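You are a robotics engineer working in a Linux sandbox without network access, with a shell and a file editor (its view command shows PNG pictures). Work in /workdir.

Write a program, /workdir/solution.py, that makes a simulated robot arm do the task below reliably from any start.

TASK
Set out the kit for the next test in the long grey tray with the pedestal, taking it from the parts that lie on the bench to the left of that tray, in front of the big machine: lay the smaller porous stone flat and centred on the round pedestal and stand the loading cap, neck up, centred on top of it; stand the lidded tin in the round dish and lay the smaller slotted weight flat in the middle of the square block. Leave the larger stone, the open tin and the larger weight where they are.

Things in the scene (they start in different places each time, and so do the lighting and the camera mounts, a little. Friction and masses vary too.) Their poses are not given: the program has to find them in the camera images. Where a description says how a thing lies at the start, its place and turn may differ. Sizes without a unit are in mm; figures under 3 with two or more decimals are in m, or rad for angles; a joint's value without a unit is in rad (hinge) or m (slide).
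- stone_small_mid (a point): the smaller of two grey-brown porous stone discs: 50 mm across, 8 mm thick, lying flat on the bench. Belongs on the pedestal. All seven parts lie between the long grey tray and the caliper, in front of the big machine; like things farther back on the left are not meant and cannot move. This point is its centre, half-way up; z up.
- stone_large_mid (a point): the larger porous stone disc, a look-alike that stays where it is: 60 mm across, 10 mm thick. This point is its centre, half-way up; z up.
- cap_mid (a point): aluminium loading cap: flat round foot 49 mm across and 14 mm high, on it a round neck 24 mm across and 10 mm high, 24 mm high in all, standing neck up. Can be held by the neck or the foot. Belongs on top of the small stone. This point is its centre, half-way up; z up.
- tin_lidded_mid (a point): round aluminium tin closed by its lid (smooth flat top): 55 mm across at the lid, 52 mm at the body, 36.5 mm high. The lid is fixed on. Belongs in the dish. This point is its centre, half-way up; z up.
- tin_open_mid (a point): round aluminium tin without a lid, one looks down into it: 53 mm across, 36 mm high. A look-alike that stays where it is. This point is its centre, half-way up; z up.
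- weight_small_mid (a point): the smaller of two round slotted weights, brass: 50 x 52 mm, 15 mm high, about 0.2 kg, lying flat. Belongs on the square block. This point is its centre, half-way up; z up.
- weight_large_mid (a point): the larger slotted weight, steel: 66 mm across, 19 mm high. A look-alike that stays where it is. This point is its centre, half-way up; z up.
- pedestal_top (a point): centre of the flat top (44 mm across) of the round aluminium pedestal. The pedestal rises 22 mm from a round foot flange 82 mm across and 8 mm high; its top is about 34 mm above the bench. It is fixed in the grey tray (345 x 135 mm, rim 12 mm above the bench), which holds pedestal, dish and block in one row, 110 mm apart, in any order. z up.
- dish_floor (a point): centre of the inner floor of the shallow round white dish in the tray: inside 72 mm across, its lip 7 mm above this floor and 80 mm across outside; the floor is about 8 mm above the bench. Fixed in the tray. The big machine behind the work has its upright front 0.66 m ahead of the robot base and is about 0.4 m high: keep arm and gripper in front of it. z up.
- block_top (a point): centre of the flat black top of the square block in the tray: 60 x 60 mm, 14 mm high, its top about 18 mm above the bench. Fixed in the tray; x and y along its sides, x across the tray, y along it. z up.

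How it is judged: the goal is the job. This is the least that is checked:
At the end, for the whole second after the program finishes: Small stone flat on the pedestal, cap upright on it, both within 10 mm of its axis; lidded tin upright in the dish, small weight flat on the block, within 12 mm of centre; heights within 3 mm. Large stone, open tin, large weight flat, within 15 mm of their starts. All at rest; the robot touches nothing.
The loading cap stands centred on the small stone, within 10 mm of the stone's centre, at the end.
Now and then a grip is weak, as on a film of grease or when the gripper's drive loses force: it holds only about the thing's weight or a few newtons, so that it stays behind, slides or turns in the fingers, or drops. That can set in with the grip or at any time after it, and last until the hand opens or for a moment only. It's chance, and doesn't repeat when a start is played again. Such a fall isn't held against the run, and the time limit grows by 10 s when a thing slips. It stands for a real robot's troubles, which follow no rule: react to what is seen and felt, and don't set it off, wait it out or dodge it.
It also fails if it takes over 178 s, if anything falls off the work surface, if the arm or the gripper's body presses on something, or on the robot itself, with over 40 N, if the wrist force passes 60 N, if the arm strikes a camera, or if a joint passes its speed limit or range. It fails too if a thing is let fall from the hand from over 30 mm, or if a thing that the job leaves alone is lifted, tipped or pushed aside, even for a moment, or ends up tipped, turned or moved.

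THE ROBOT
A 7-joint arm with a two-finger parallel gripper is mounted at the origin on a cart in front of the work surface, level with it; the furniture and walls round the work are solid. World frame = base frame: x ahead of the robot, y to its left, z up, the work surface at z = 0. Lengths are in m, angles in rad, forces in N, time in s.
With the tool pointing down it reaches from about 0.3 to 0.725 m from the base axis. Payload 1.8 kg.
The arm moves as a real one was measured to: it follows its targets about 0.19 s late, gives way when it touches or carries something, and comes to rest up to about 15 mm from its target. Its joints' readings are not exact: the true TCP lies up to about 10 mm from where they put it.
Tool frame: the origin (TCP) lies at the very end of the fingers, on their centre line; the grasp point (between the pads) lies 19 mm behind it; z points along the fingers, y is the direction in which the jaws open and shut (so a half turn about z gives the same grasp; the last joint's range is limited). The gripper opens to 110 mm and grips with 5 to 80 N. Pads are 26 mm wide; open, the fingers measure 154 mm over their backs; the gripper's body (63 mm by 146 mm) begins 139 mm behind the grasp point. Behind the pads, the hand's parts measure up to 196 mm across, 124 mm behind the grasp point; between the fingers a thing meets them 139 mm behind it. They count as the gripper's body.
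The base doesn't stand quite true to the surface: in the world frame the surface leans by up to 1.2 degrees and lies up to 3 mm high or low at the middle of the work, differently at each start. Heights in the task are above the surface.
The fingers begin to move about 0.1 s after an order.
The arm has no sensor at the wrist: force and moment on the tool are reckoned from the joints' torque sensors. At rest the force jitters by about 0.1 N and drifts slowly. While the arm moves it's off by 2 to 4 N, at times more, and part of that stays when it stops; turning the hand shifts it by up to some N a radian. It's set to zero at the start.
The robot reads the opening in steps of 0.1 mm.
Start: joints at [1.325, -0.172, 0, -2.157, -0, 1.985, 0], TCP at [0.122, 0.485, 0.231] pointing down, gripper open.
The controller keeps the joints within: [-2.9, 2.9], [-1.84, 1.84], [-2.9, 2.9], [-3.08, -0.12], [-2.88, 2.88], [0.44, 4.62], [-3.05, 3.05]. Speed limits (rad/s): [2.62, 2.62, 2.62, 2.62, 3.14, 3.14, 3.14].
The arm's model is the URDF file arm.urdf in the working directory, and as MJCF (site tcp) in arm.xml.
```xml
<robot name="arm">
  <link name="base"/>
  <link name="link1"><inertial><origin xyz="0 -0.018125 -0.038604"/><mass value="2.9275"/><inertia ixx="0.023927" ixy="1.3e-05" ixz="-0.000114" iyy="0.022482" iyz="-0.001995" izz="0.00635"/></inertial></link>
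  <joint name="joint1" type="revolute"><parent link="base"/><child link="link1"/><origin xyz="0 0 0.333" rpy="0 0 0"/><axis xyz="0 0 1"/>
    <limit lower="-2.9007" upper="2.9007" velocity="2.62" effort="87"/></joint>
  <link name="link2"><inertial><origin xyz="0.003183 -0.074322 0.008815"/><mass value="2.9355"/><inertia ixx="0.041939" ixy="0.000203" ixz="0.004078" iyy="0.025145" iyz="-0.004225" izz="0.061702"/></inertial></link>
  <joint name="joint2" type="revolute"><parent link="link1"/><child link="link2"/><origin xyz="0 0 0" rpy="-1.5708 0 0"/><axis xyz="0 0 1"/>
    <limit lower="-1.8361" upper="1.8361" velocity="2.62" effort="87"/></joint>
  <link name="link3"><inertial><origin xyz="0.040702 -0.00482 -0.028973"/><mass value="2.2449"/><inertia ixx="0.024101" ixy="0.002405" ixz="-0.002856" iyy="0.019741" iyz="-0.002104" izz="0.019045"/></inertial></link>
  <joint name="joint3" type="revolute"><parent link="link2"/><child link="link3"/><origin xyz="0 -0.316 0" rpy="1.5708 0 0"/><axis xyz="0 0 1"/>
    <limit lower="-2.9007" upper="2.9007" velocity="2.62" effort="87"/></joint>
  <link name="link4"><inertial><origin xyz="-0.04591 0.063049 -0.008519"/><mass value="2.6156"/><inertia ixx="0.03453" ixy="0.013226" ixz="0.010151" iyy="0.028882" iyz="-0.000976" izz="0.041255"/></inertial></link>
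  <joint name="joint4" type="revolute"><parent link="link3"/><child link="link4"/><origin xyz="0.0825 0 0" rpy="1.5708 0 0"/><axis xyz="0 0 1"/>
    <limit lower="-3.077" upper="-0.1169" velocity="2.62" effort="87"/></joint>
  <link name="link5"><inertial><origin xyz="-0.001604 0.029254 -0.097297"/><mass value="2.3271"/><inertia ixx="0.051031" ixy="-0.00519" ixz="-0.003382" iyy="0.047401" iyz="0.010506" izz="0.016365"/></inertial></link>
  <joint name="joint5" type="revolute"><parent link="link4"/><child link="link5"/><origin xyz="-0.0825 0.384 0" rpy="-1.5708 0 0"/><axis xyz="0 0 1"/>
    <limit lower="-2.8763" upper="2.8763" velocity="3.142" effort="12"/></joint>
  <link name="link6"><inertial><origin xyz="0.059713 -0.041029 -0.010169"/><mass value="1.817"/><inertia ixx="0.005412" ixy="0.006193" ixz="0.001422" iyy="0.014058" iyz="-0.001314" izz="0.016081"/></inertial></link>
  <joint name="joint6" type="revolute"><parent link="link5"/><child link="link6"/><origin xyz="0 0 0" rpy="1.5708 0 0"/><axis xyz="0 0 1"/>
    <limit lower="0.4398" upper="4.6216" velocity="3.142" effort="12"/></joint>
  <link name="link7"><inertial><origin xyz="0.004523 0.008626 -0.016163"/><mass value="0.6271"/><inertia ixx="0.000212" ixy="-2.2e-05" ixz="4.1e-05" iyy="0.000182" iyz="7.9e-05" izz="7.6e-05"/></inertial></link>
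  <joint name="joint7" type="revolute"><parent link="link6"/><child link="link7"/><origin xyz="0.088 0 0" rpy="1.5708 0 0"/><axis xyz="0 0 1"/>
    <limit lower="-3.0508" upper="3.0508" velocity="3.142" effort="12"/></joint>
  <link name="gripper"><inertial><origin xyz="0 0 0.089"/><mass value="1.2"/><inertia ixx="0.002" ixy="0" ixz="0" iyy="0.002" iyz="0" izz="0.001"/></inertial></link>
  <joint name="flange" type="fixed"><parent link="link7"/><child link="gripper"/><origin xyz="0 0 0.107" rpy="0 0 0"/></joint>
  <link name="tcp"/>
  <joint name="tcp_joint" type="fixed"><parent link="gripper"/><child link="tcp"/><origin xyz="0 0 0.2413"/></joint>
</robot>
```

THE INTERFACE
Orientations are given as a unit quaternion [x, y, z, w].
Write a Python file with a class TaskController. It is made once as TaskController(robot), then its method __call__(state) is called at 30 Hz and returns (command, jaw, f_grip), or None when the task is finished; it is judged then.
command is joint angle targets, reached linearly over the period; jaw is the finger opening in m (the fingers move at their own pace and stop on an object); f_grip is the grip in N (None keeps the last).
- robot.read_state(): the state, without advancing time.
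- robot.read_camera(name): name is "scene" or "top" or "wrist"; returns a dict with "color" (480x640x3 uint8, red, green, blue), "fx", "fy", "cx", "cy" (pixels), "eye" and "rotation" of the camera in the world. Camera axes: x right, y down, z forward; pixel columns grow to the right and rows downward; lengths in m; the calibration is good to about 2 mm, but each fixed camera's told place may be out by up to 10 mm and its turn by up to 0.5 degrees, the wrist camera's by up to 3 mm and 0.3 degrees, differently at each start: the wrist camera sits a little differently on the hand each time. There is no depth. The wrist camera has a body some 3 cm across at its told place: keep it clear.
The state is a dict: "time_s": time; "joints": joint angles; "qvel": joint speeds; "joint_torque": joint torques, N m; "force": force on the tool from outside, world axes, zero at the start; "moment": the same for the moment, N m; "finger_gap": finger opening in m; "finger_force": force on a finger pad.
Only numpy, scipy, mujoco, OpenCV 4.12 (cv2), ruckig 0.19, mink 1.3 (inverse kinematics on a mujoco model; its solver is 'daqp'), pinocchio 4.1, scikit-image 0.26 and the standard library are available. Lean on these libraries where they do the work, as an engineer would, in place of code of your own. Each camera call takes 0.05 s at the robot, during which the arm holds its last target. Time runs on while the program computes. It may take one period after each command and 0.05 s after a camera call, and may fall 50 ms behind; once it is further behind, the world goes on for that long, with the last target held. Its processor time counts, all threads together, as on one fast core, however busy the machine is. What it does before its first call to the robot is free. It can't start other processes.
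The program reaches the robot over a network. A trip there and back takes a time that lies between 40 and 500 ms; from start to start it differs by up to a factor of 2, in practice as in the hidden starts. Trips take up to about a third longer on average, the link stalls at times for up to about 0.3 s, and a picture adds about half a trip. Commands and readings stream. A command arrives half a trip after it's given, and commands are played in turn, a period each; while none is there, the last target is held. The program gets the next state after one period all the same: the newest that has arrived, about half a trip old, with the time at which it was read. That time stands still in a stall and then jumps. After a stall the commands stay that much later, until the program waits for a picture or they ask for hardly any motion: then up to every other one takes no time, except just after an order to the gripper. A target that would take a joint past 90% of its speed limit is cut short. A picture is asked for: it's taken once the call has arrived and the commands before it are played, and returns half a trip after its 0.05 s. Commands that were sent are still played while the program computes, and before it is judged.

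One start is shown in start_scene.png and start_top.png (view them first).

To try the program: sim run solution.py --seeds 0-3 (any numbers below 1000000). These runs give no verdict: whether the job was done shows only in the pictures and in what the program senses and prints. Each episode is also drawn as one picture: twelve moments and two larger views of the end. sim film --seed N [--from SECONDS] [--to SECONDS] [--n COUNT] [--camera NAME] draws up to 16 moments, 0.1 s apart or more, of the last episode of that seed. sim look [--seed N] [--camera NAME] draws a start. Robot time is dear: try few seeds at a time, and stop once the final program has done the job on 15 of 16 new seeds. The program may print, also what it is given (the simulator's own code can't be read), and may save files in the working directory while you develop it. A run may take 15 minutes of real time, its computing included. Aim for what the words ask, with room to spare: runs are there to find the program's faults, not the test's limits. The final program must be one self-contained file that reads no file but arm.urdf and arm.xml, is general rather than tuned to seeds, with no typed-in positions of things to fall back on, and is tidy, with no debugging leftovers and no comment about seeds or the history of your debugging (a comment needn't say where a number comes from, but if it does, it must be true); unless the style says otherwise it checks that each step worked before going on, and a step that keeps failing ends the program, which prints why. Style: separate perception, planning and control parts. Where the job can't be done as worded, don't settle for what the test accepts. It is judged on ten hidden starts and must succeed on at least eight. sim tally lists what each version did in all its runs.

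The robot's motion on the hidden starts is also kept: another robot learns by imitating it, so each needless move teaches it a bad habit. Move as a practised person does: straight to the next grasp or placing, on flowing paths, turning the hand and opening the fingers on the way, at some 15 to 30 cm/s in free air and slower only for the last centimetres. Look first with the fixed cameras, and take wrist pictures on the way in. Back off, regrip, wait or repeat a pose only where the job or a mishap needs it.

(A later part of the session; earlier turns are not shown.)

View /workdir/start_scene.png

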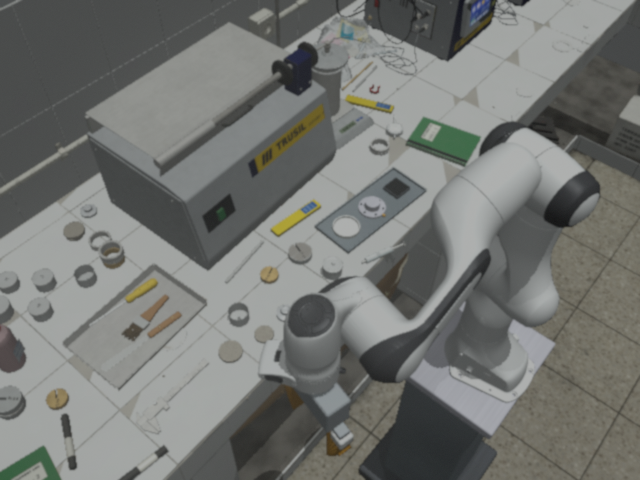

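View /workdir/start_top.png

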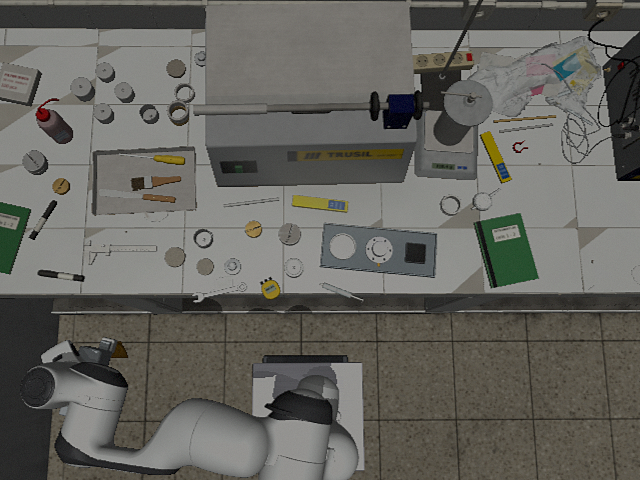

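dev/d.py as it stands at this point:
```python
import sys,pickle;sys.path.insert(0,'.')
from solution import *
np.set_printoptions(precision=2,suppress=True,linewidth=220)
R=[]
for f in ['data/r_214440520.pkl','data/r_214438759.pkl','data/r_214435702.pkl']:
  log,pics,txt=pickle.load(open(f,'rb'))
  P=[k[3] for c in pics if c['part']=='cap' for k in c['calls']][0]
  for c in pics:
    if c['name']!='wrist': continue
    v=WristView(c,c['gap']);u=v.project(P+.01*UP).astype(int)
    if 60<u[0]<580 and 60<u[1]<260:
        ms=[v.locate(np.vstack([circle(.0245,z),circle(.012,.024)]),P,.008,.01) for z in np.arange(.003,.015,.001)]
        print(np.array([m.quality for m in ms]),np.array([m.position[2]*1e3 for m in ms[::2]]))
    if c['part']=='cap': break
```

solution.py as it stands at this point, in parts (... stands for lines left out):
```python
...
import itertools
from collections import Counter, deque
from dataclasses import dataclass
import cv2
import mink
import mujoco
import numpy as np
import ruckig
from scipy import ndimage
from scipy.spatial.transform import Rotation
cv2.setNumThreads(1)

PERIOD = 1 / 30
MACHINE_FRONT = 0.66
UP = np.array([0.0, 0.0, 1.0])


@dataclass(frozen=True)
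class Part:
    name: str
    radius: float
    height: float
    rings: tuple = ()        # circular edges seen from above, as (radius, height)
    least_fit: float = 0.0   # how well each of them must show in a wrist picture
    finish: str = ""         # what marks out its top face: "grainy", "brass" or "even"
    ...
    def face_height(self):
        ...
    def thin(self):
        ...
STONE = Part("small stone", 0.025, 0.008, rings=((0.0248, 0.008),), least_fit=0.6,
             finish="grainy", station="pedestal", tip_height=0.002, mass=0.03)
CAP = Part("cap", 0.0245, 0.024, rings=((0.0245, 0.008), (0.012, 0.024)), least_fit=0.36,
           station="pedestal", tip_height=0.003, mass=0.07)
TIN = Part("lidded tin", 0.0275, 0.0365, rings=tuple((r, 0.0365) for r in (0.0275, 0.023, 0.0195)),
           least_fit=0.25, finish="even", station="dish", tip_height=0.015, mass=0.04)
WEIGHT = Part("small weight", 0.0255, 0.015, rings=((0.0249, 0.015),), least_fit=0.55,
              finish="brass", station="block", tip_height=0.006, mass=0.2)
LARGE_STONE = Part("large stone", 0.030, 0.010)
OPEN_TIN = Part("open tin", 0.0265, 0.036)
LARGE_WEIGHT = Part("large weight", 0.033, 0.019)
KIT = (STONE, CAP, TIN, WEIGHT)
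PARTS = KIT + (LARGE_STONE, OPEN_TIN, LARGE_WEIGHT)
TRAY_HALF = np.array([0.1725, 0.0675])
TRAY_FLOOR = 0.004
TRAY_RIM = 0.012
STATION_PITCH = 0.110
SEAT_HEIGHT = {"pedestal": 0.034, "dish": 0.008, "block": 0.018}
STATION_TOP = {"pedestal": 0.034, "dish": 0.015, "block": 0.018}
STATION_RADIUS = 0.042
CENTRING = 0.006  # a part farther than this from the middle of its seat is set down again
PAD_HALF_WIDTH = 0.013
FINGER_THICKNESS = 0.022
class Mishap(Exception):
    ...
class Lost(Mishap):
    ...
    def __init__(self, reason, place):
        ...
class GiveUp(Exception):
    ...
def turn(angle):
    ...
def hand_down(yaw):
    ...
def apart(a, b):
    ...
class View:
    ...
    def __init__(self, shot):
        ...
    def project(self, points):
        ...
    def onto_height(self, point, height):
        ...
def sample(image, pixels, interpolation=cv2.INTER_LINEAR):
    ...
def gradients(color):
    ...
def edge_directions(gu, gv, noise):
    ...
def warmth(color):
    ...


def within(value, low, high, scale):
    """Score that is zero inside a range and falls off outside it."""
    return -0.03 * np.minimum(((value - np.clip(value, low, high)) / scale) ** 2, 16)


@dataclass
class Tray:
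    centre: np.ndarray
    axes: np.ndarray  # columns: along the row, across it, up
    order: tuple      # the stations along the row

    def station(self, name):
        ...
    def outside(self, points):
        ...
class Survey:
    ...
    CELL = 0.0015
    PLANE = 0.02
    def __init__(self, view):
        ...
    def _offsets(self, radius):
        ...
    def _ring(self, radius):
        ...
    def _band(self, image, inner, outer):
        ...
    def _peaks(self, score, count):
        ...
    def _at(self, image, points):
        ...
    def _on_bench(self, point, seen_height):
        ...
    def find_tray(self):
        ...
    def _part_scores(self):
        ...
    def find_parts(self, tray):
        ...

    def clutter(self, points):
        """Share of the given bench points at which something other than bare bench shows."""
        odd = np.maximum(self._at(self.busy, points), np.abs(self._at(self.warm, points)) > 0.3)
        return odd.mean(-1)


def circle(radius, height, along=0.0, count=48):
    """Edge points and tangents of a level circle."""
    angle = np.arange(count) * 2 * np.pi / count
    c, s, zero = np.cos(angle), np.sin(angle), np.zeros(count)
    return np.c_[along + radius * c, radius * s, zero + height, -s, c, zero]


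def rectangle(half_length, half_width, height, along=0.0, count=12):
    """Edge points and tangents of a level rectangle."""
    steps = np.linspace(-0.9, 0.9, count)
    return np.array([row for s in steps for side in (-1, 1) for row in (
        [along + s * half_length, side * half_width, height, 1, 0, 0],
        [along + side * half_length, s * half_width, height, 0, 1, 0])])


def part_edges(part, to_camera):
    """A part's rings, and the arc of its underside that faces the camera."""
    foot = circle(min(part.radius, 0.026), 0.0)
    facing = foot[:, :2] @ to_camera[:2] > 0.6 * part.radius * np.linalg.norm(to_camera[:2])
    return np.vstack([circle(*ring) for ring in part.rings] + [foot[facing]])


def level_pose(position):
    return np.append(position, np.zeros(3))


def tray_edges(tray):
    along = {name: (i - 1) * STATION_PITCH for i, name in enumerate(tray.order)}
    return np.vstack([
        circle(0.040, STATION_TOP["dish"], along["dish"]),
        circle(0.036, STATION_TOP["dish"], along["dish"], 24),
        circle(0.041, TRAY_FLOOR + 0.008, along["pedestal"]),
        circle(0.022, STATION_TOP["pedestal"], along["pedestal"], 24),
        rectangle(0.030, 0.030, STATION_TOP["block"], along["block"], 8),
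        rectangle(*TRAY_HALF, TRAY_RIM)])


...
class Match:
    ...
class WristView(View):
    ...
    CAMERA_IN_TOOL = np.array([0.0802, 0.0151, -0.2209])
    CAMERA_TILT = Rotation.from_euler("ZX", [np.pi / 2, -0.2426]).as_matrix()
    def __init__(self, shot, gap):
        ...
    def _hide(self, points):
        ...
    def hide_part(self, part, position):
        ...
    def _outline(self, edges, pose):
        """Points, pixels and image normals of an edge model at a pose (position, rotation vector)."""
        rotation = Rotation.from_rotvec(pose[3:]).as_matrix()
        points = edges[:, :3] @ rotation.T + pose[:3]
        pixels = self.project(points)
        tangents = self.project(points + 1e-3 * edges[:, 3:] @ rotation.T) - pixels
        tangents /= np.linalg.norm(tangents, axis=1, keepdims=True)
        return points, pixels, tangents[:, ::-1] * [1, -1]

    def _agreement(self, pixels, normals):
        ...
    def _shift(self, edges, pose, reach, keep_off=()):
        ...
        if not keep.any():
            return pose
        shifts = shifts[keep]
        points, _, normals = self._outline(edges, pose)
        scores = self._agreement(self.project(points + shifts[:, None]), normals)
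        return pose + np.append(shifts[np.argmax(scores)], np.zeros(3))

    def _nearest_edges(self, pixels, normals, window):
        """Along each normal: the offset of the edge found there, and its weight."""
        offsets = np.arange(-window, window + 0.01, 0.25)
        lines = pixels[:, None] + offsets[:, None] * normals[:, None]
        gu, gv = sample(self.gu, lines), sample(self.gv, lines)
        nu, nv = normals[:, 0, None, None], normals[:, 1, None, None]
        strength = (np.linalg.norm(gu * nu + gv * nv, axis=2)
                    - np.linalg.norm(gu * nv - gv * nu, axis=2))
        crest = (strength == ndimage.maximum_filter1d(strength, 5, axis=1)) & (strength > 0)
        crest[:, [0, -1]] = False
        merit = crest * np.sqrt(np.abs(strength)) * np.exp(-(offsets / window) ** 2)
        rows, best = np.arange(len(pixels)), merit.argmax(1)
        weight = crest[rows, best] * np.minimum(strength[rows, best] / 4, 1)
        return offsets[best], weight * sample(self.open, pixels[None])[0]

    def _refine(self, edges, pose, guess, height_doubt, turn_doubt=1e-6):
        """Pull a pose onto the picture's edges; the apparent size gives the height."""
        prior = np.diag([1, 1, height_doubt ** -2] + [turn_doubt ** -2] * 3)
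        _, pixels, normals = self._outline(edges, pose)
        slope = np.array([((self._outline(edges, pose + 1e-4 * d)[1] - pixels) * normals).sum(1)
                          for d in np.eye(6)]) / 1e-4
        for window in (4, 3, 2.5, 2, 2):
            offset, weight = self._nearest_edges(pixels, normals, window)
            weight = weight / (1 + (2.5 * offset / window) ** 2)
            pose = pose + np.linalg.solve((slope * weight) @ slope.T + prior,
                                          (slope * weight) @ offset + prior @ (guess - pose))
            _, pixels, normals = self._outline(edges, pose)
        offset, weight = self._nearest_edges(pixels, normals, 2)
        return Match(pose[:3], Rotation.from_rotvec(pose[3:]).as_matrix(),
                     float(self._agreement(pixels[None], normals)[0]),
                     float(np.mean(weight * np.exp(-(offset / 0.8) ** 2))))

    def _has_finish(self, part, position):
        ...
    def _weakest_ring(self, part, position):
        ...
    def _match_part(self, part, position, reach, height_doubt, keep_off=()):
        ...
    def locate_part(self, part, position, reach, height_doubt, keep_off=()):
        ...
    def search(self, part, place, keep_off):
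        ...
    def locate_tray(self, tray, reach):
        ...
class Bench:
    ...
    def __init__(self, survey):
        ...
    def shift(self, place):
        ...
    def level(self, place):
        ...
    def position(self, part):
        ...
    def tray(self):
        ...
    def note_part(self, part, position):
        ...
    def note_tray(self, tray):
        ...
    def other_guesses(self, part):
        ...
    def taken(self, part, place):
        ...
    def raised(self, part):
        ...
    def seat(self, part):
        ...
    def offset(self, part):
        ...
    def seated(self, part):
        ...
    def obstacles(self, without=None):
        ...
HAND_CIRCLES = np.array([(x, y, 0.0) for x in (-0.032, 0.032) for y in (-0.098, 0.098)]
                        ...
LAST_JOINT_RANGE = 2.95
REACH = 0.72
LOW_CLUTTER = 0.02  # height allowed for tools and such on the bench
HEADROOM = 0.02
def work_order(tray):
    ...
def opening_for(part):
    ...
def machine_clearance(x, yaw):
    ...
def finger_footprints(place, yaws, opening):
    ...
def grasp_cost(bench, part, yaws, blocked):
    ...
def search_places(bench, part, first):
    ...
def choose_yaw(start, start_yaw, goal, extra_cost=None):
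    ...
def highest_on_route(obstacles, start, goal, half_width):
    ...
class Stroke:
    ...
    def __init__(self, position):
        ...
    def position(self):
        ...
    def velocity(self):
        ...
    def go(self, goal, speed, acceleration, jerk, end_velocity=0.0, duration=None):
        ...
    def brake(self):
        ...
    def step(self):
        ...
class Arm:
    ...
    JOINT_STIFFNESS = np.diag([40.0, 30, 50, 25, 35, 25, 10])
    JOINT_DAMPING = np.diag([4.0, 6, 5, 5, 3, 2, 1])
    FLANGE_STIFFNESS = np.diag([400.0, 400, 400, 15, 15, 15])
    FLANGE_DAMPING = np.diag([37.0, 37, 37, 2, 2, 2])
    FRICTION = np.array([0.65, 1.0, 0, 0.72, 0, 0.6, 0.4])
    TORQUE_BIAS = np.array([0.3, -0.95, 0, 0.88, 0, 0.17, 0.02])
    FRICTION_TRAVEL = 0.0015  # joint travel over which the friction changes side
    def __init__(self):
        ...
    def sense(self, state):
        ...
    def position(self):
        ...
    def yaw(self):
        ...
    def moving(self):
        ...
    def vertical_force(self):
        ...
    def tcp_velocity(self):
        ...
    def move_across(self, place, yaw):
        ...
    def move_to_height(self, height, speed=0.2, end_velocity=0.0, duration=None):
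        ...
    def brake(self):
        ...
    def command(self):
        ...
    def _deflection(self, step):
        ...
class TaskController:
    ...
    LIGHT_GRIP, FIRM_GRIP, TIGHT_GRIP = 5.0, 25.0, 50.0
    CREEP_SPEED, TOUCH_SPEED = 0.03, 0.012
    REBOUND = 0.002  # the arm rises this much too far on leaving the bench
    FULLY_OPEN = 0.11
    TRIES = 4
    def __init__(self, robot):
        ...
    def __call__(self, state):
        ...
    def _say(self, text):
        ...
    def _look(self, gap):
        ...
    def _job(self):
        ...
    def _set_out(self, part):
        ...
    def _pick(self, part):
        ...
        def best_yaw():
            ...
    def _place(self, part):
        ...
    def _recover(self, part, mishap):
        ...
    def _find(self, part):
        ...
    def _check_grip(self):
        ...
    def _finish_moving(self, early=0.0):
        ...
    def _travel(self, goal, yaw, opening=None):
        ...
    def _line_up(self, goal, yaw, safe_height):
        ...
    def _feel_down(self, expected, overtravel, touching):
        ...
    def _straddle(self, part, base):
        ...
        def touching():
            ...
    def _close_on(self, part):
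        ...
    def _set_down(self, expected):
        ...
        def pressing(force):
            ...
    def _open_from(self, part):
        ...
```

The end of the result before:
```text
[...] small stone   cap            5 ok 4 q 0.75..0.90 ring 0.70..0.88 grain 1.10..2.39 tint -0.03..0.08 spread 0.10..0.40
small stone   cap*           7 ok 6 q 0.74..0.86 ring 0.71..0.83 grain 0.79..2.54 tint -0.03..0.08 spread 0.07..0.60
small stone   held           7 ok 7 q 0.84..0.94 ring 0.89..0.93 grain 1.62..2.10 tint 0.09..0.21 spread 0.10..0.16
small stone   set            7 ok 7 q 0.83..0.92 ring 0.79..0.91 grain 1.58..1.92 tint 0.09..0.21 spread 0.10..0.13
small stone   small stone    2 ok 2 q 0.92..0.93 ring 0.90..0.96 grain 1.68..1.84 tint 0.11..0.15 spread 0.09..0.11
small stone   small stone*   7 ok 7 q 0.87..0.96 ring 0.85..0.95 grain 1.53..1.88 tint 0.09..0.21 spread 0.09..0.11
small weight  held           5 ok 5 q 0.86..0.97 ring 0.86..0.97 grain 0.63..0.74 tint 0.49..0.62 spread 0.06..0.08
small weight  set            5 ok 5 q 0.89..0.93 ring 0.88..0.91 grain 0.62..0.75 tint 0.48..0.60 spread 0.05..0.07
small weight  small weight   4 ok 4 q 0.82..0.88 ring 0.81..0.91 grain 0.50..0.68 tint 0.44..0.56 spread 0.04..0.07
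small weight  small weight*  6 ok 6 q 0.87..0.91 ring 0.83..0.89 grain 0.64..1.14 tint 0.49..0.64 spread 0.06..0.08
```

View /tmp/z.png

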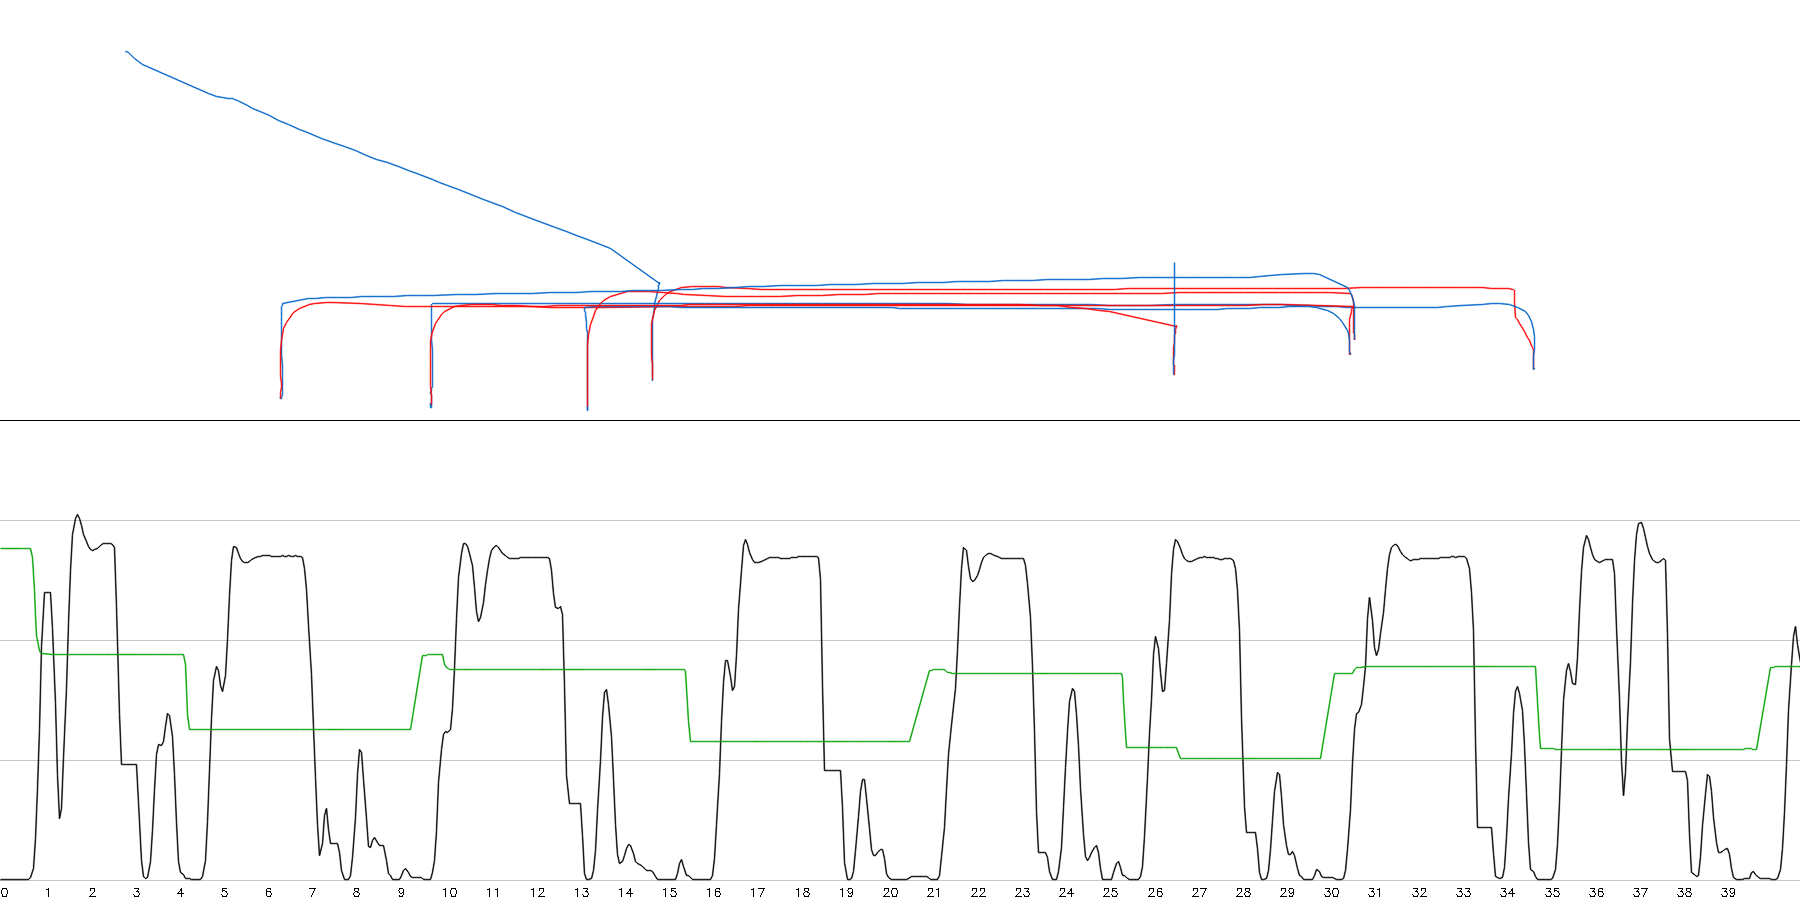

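```bash
cd /workdir; cat > dev/d.py <<'E'
import sys,pickle;sys.path.insert(0,'.')
from solution import *
T=[]
for f,n in [('data/r_215141974.pkl',2),('data/r_215152705.pkl',5)]:
  log,pics,txt=pickle.load(open(f,'rb'));c=pics[n];v=WristView(c,c['gap'])
  im=cv2.resize(c['color'][...,::-1],None,fx=3,fy=3,interpolation=cv2.INTER_CUBIC);im=np.clip(im*(255/np.percentile(im,85)),0,255).astype('u1')
  e,a,k,p,h,q=c['calls'][-1]
  for u in v._outline(e,np.append(p,h))[1]: cv2.circle(im,tuple(np.round((u*3+1)*4).astype(int)),6,(0,0,255),-1,cv2.LINE_AA,2)
  T.append(im[:1300,400:1360])
cv2.imwrite('/tmp/z.png',np.hstack(T))
E
python dev/d.py
```

View /tmp/z.png

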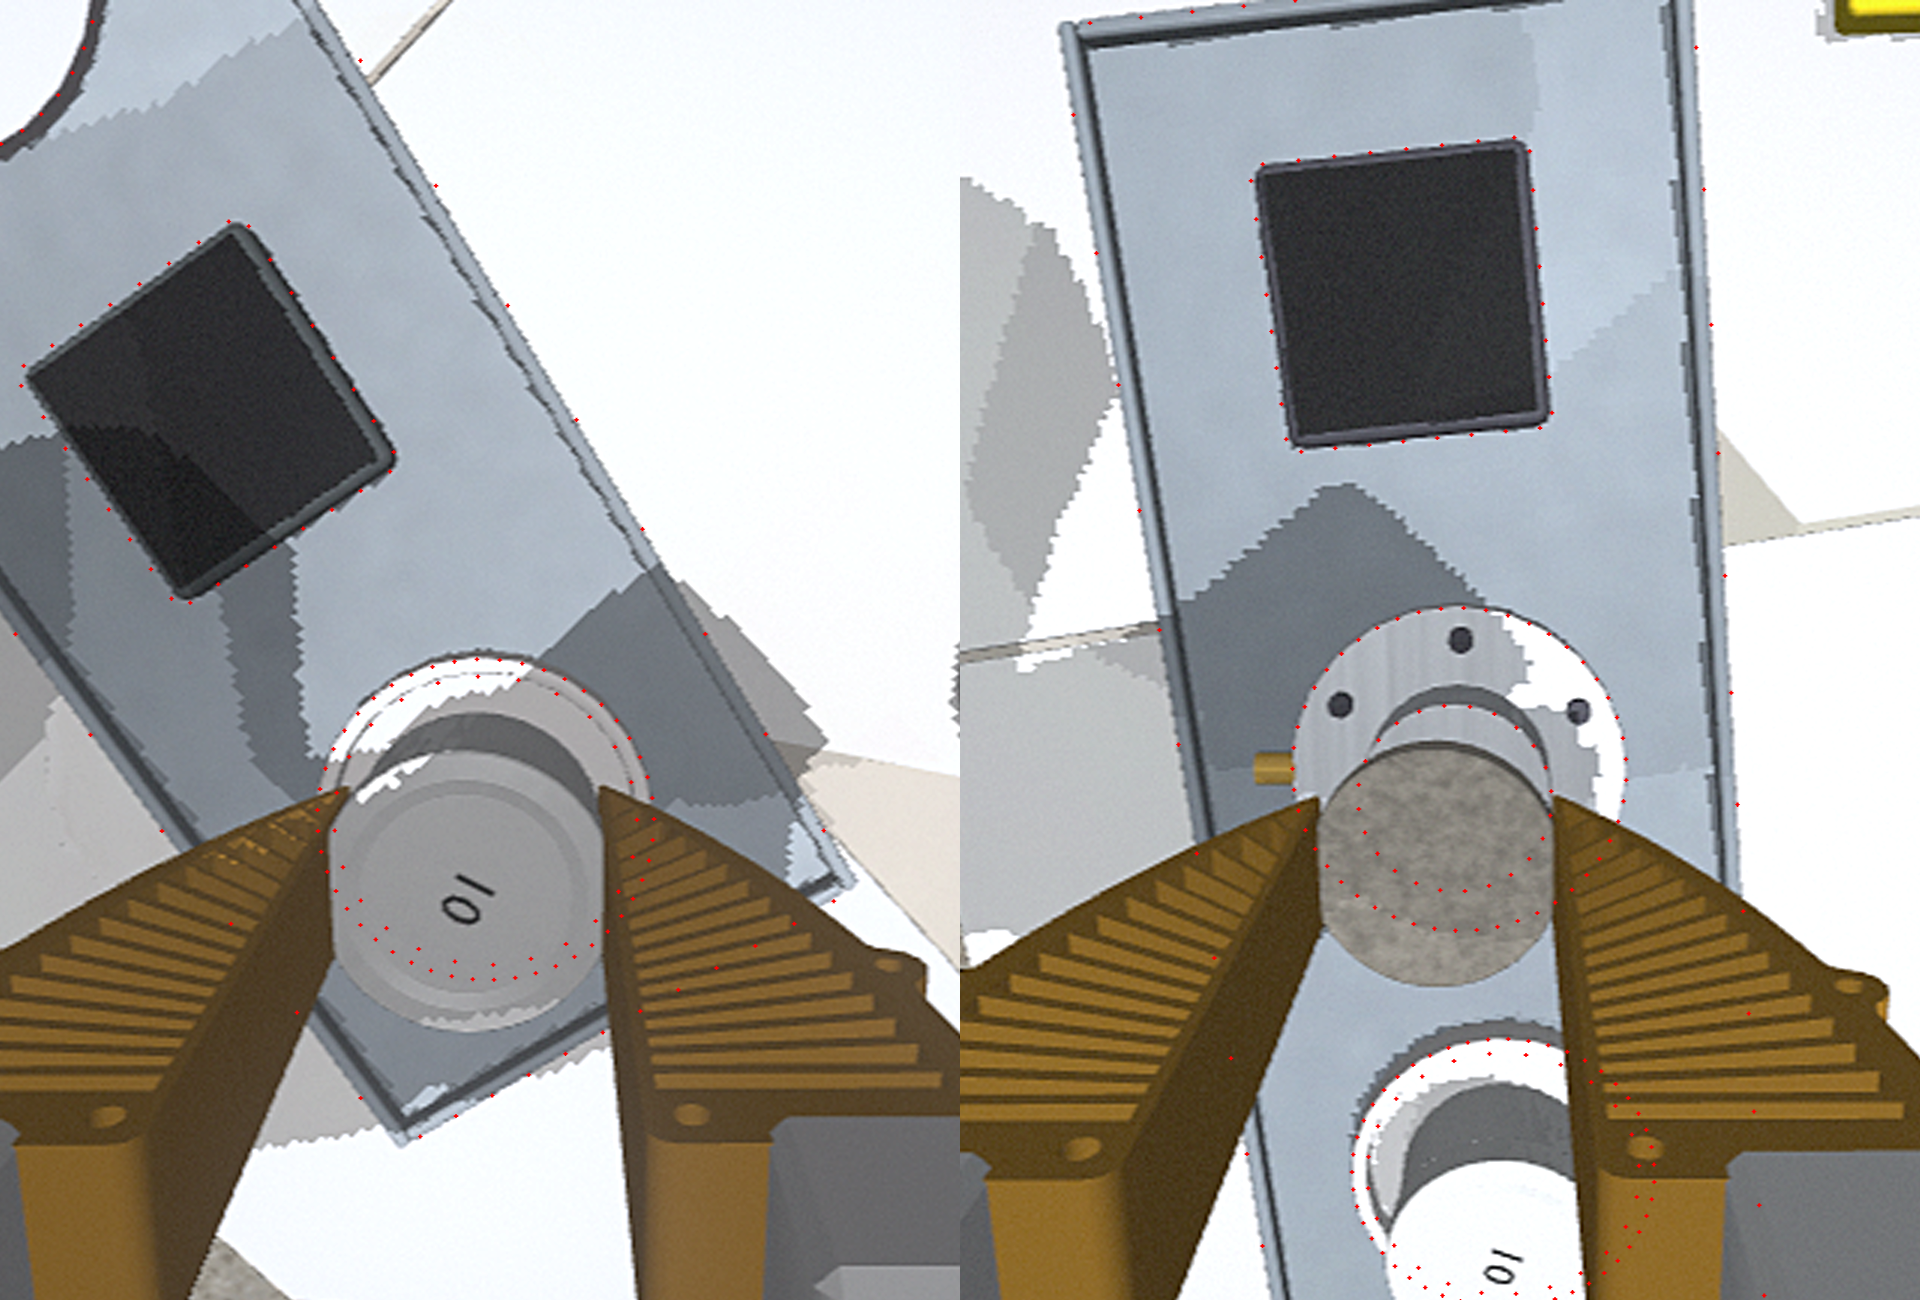

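```bash
cd /workdir; python - <<'E'
s=open('solution.py').read()
def rep(a,b,n=1):
    global s
    assert s.count(a)>=1,a
    s=s.replace(a,b)
def block(start,end,new):
    global s
    a=s.index(start);b=s.index(end,a) if end else len(s);s=s[:a]+new+s[b:]
block('def circle(','def part_edges','''# An edge model has rows (point, anticlockwise tangent, shade). The shade is 1 where the inside
# is known to be the lighter side, -1 where it is the darker one, and otherwise 0.

def circle(radius, height, along=0.0, count=48, shade=0):
    angle = np.arange(count) * 2 * np.pi / count
    c, s, zero = np.cos(angle), np.sin(angle), np.zeros(count)
    return np.c_[along + radius * c, radius * s, zero + height, -s, c, zero, zero + shade]


def rectangle(half_length, half_width, height, along=0.0, count=12, shade=0):
    rows = []
    for side, share in itertools.product((-1, 1), np.linspace(-0.85, 0.85, count)):
        rows.append([along + share * half_length, side * half_width, height, -side, 0, 0, shade])
        rows.append([along + side * half_length, share * half_width, height, 0, side, 0, shade])
    return np.array(rows)


''')
block('def tray_edges','@dataclass\nclass Match','''TP = dict(dr=.040, dz=.015, di=.036, fr=.041, fz=.012, bh=.030, bz=.012, tl=.1725, tw=.0675, tz=.010)
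def tray_edges(tray):
    along = {name: (i - 1) * STATION_PITCH for i, name in enumerate(tray.order)}
    return np.vstack([
        circle(TP['dr'], TP['dz'], along["dish"], shade=1),
        circle(TP['fr'], TP['fz'], along["pedestal"], shade=1),
        circle(0.022, STATION_TOP["pedestal"], along["pedestal"], 24),
        rectangle(TP['bh'], TP['bh'], TP['bz'], along["block"], 10, shade=-1),
        rectangle(TP['tl'], TP['tw'], TP['tz'], count=20, shade=-1)])


''')
rep('edges[:, 3:] @ rotation.T','edges[:, 3:6] @ rotation.T')
rep('def _nearest_edges(self, pixels, normals, window):','def _nearest_edges(self, pixels, normals, shades, window):')
rep('''        strength = (np.linalg.norm(gu * nu + gv * nv, axis=2)
                    - np.linalg.norm(gu * nv - gv * nu, axis=2))
''','''        inward = gu * nu + gv * nv
        strength = np.linalg.norm(inward, axis=2) - np.linalg.norm(gu * nv - gv * nu, axis=2)
        strength *= inward.sum(2) * shades[:, None] >= 0
''')
rep('self._nearest_edges(pixels, normals, ','self._nearest_edges(pixels, normals, edges[:, 6], ')
rep('Points, pixels and image normals of an edge model at a pose (position, rotation vector).','Points, pixels and inward normals of a model at a pose (position, rotation vector).')
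open('solution.py','w').write(s)
E
cat > dev/cal.py <<'E'
import sys,pickle,glob;sys.path.insert(0,'.')
import solution
from solution import *
np.set_printoptions(precision=1,suppress=True,linewidth=220)
D=[];byname={p.name:p for p in KIT}
for f in glob.glob('data/r_2151*')+glob.glob('data/r_2148*')+glob.glob('data/r_2144*'):
  log,pics,txt=pickle.load(open(f,'rb'));tr=Survey(View(pics[0])).find_tray()
  for n,c in enumerate(pics[1:],1):
    if log[c['i']-1]['held'] and c['by'][1]=='_place':
        v=WristView(c,c['gap']);part=byname[c['part']];v.hide_part(part,v.tcp-part.tip_height*UP)
        e,a,k,p,h,q=c['calls'][-1];h=np.array([0,0,h]) if np.ndim(h)==0 else h
        L=log[c['i']:pics[n+1]['i']]
        seatz=min(l['tcp'][2] for l in L)-part.tip_height-SEAT_HEIGHT[part.station]-(.008 if part is CAP else 0)
        D.append((v,Tray(p,Rotation.from_rotvec(h).as_matrix(),tr.order),part,seatz,f))
v,t,*_=D[0];e=circle(.04,.015);P,px,n=v._outline(e,level_pose(t.centre));print('inward?',((px.mean(0)-px)*n).sum(1).min())
def score():
    o=[]
    for v,t,*_ in D:
        g=np.append(t.centre,Rotation.from_matrix(t.axes).as_rotvec());o.append(v._refine(tray_edges(t),g,g,.01,.01).snugness)
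    return np.mean(o)
if '-f' in sys.argv:
  best=score();print(best)
  for it in range(3):
    for k in ['bh','bz','tw','tl','tz','dr','dz','fr']:
        st=.001 if k.endswith('z') else .0003
        for sg in (1,-1):
            while True:
                TP[k]+=sg*st;s=score()
                if s>best: best=s
                else: TP[k]-=sg*st;break
    print(best,{k:round(x,4) for k,x in TP.items()})
rng=np.random.default_rng(0)
for v,t,part,z,f in D:
    r=[]
    for i in range(5):
        g=Tray(t.centre+rng.uniform(-.012,.012,3),turn(Rotation.from_matrix(t.axes).as_rotvec()[2]+rng.normal(0,.008)),t.order)
        m=v.locate_tray(g,.028);r.append(m.station(part.station))
    r=np.array(r)*1e3;print(f[-9:-4],part.name[-6:].rjust(6),'touch-vis',z*1e3-r[:,2],'xy spread',np.ptp(r[:,:2],axis=0))
E
python dev/cal.py -f
```

```text
inward? 60.575490234010374
0.32075612109522456
0.38077567529005274 {'dr': 0.0397, 'dz': 0.016, 'di': 0.036, 'fr': 0.0407, 'fz': 0.012, 'bh': 0.0303, 'bz': 0.011, 'tl': 0.1734, 'tw': 0.0681, 'tz': 0.011}
0.39509395078567455 {'dr': 0.0394, 'dz': 0.017, 'di': 0.036, 'fr': 0.0407, 'fz': 0.012, 'bh': 0.0306, 'bz': 0.012, 'tl': 0.1731, 'tw': 0.0681, 'tz': 0.011}
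0.39509395078567455 {'dr': 0.0394, 'dz': 0.017, 'di': 0.036, 'fr': 0.0407, 'fz': 0.012, 'bh': 0.0306, 'bz': 0.012, 'tl': 0.1731, 'tw': 0.0681, 'tz': 0.011}
52705 ed tin touch-vis [1.8 6.1 1.8 1.8 1.9] xy spread [0.1 0.3]
52705  stone touch-vis [0.1 0.2 0.1 0.2 0.1] xy spread [0. 0.]
52705    cap touch-vis [-0.3 -0.2 -0.3 -0.3 -0.3] xy spread [0. 0.]
52705 weight touch-vis [-1.7 -1.8 -1.8 -1.8 -1.8] xy spread [0. 0.]
60706  stone touch-vis [1.7 1.7 1.7 1.6 1.7] xy spread [0.1 0. ]
60706    cap touch-vis [1.6 1.5 1.5 1.5 1.6] xy spread [0. 0.]
60706 ed tin touch-vis [1.  1.2 1.  1.  1. ] xy spread [0.1 0. ]
60706 weight touch-vis [-0.5 -0.4 -0.4 -0.5 -0.5] xy spread [0. 0.]
40720 weight touch-vis [-0.5 -0.5 -0.5 -0.6 -0.4] xy spread [0.1 0.2]
40720  stone touch-vis [4.5 4.3 4.5 4.3 4.3] xy spread [0. 0.]
40720    cap touch-vis [2.9 2.9 3.  3.  2.9] xy spread [0. 0.]
40720 ed tin touch-vis [1.6 1.5 1.5 1.5 1.5] xy spread [0. 0.]
41974 ed tin touch-vis [2.7 2.7 2.7 2.7 2.7] xy spread [0.2 0.1]
41974 weight touch-vis [-1.1 -1.  -1.1  0.9 -1.1] xy spread [0.2 0.1]
41974  stone touch-vis [4.4 4.4 4.5 4.5 4.4] xy spread [0.1 0. ]
41974    cap touch-vis [2.4 2.3 2.3 2.3 2.3] xy spread [0. 0.]
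92059 ed tin touch-vis [-0.2 -0.1 -0.2 -0.1 -0.1] xy spread [0.2 0. ]
92059  stone touch-vis [2.6 2.6 2.6 2.6 2.6] xy spread [0. 0.]
92059    cap touch-vis [1.4 1.4 1.4 1.4 1.4] xy spread [0. 0.]
92059 weight touch-vis [-3.3 -3.4 -3.4 -3.4 -3.4] xy spread [0.1 0. ]
80414 weight touch-vis [1.3 0.9 0.9 1.  1. ] xy spread [0.1 0.1]
80414  stone touch-vis [4.6 4.6 4.6 4.6 4.7] xy spread [0. 0.]
78209  stone touch-vis [1.7 1.6 1.6 1.7 1.7] xy spread [0.1 0. ]
78209    cap touch-vis [1.  1.  0.9 1.  1. ] xy spread [0.1 0. ]
78209 ed tin touch-vis [1.3 1.1 1.1 1.1 1.1] xy spread [0.1 0. ]
78209 weight touch-vis [-2.2 -1.9 -2.1 -2.  -2.1] xy spread [0.1 0. ]
35702 ed tin touch-vis [-1.5 -1.6 -1.6 -1.6 -1.6] xy spread [0. 0.]
35702  stone touch-vis [-3.4 -3.4 -3.4 -3.4 -3.4] xy spread [0. 0.]
38759 ed tin touch-vis [5.4 5.4 5.5 5.4 5.5] xy spread [0.1 0. ]
38759 weight touch-vis [-1.8 -1.8 -1.8 -1.8 -1.8] xy spread [0.  0.1]
38759  stone touch-vis [2.  2.1 2.1 2.  2.1] xy spread [0. 0.]
38759    cap touch-vis [2.7 2.5 2.6 2.4 2.7] xy spread [0.1 0. ]
40520 weight touch-vis [-1.2 -1.2 -1.2 -1.2 -1.3] xy spread [0.2 0. ]
40520  stone touch-vis [2.6 2.4 2.5 2.6 2.6] xy spread [0. 0.]
40520    cap touch-vis [4.2 4.2 4.2 4.1 4.2] xy spread [0. 0.]
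40520 ed tin touch-vis [ 5.8  5.7  0.1 -0.   5.6] xy spread [0.5 0.6]
```

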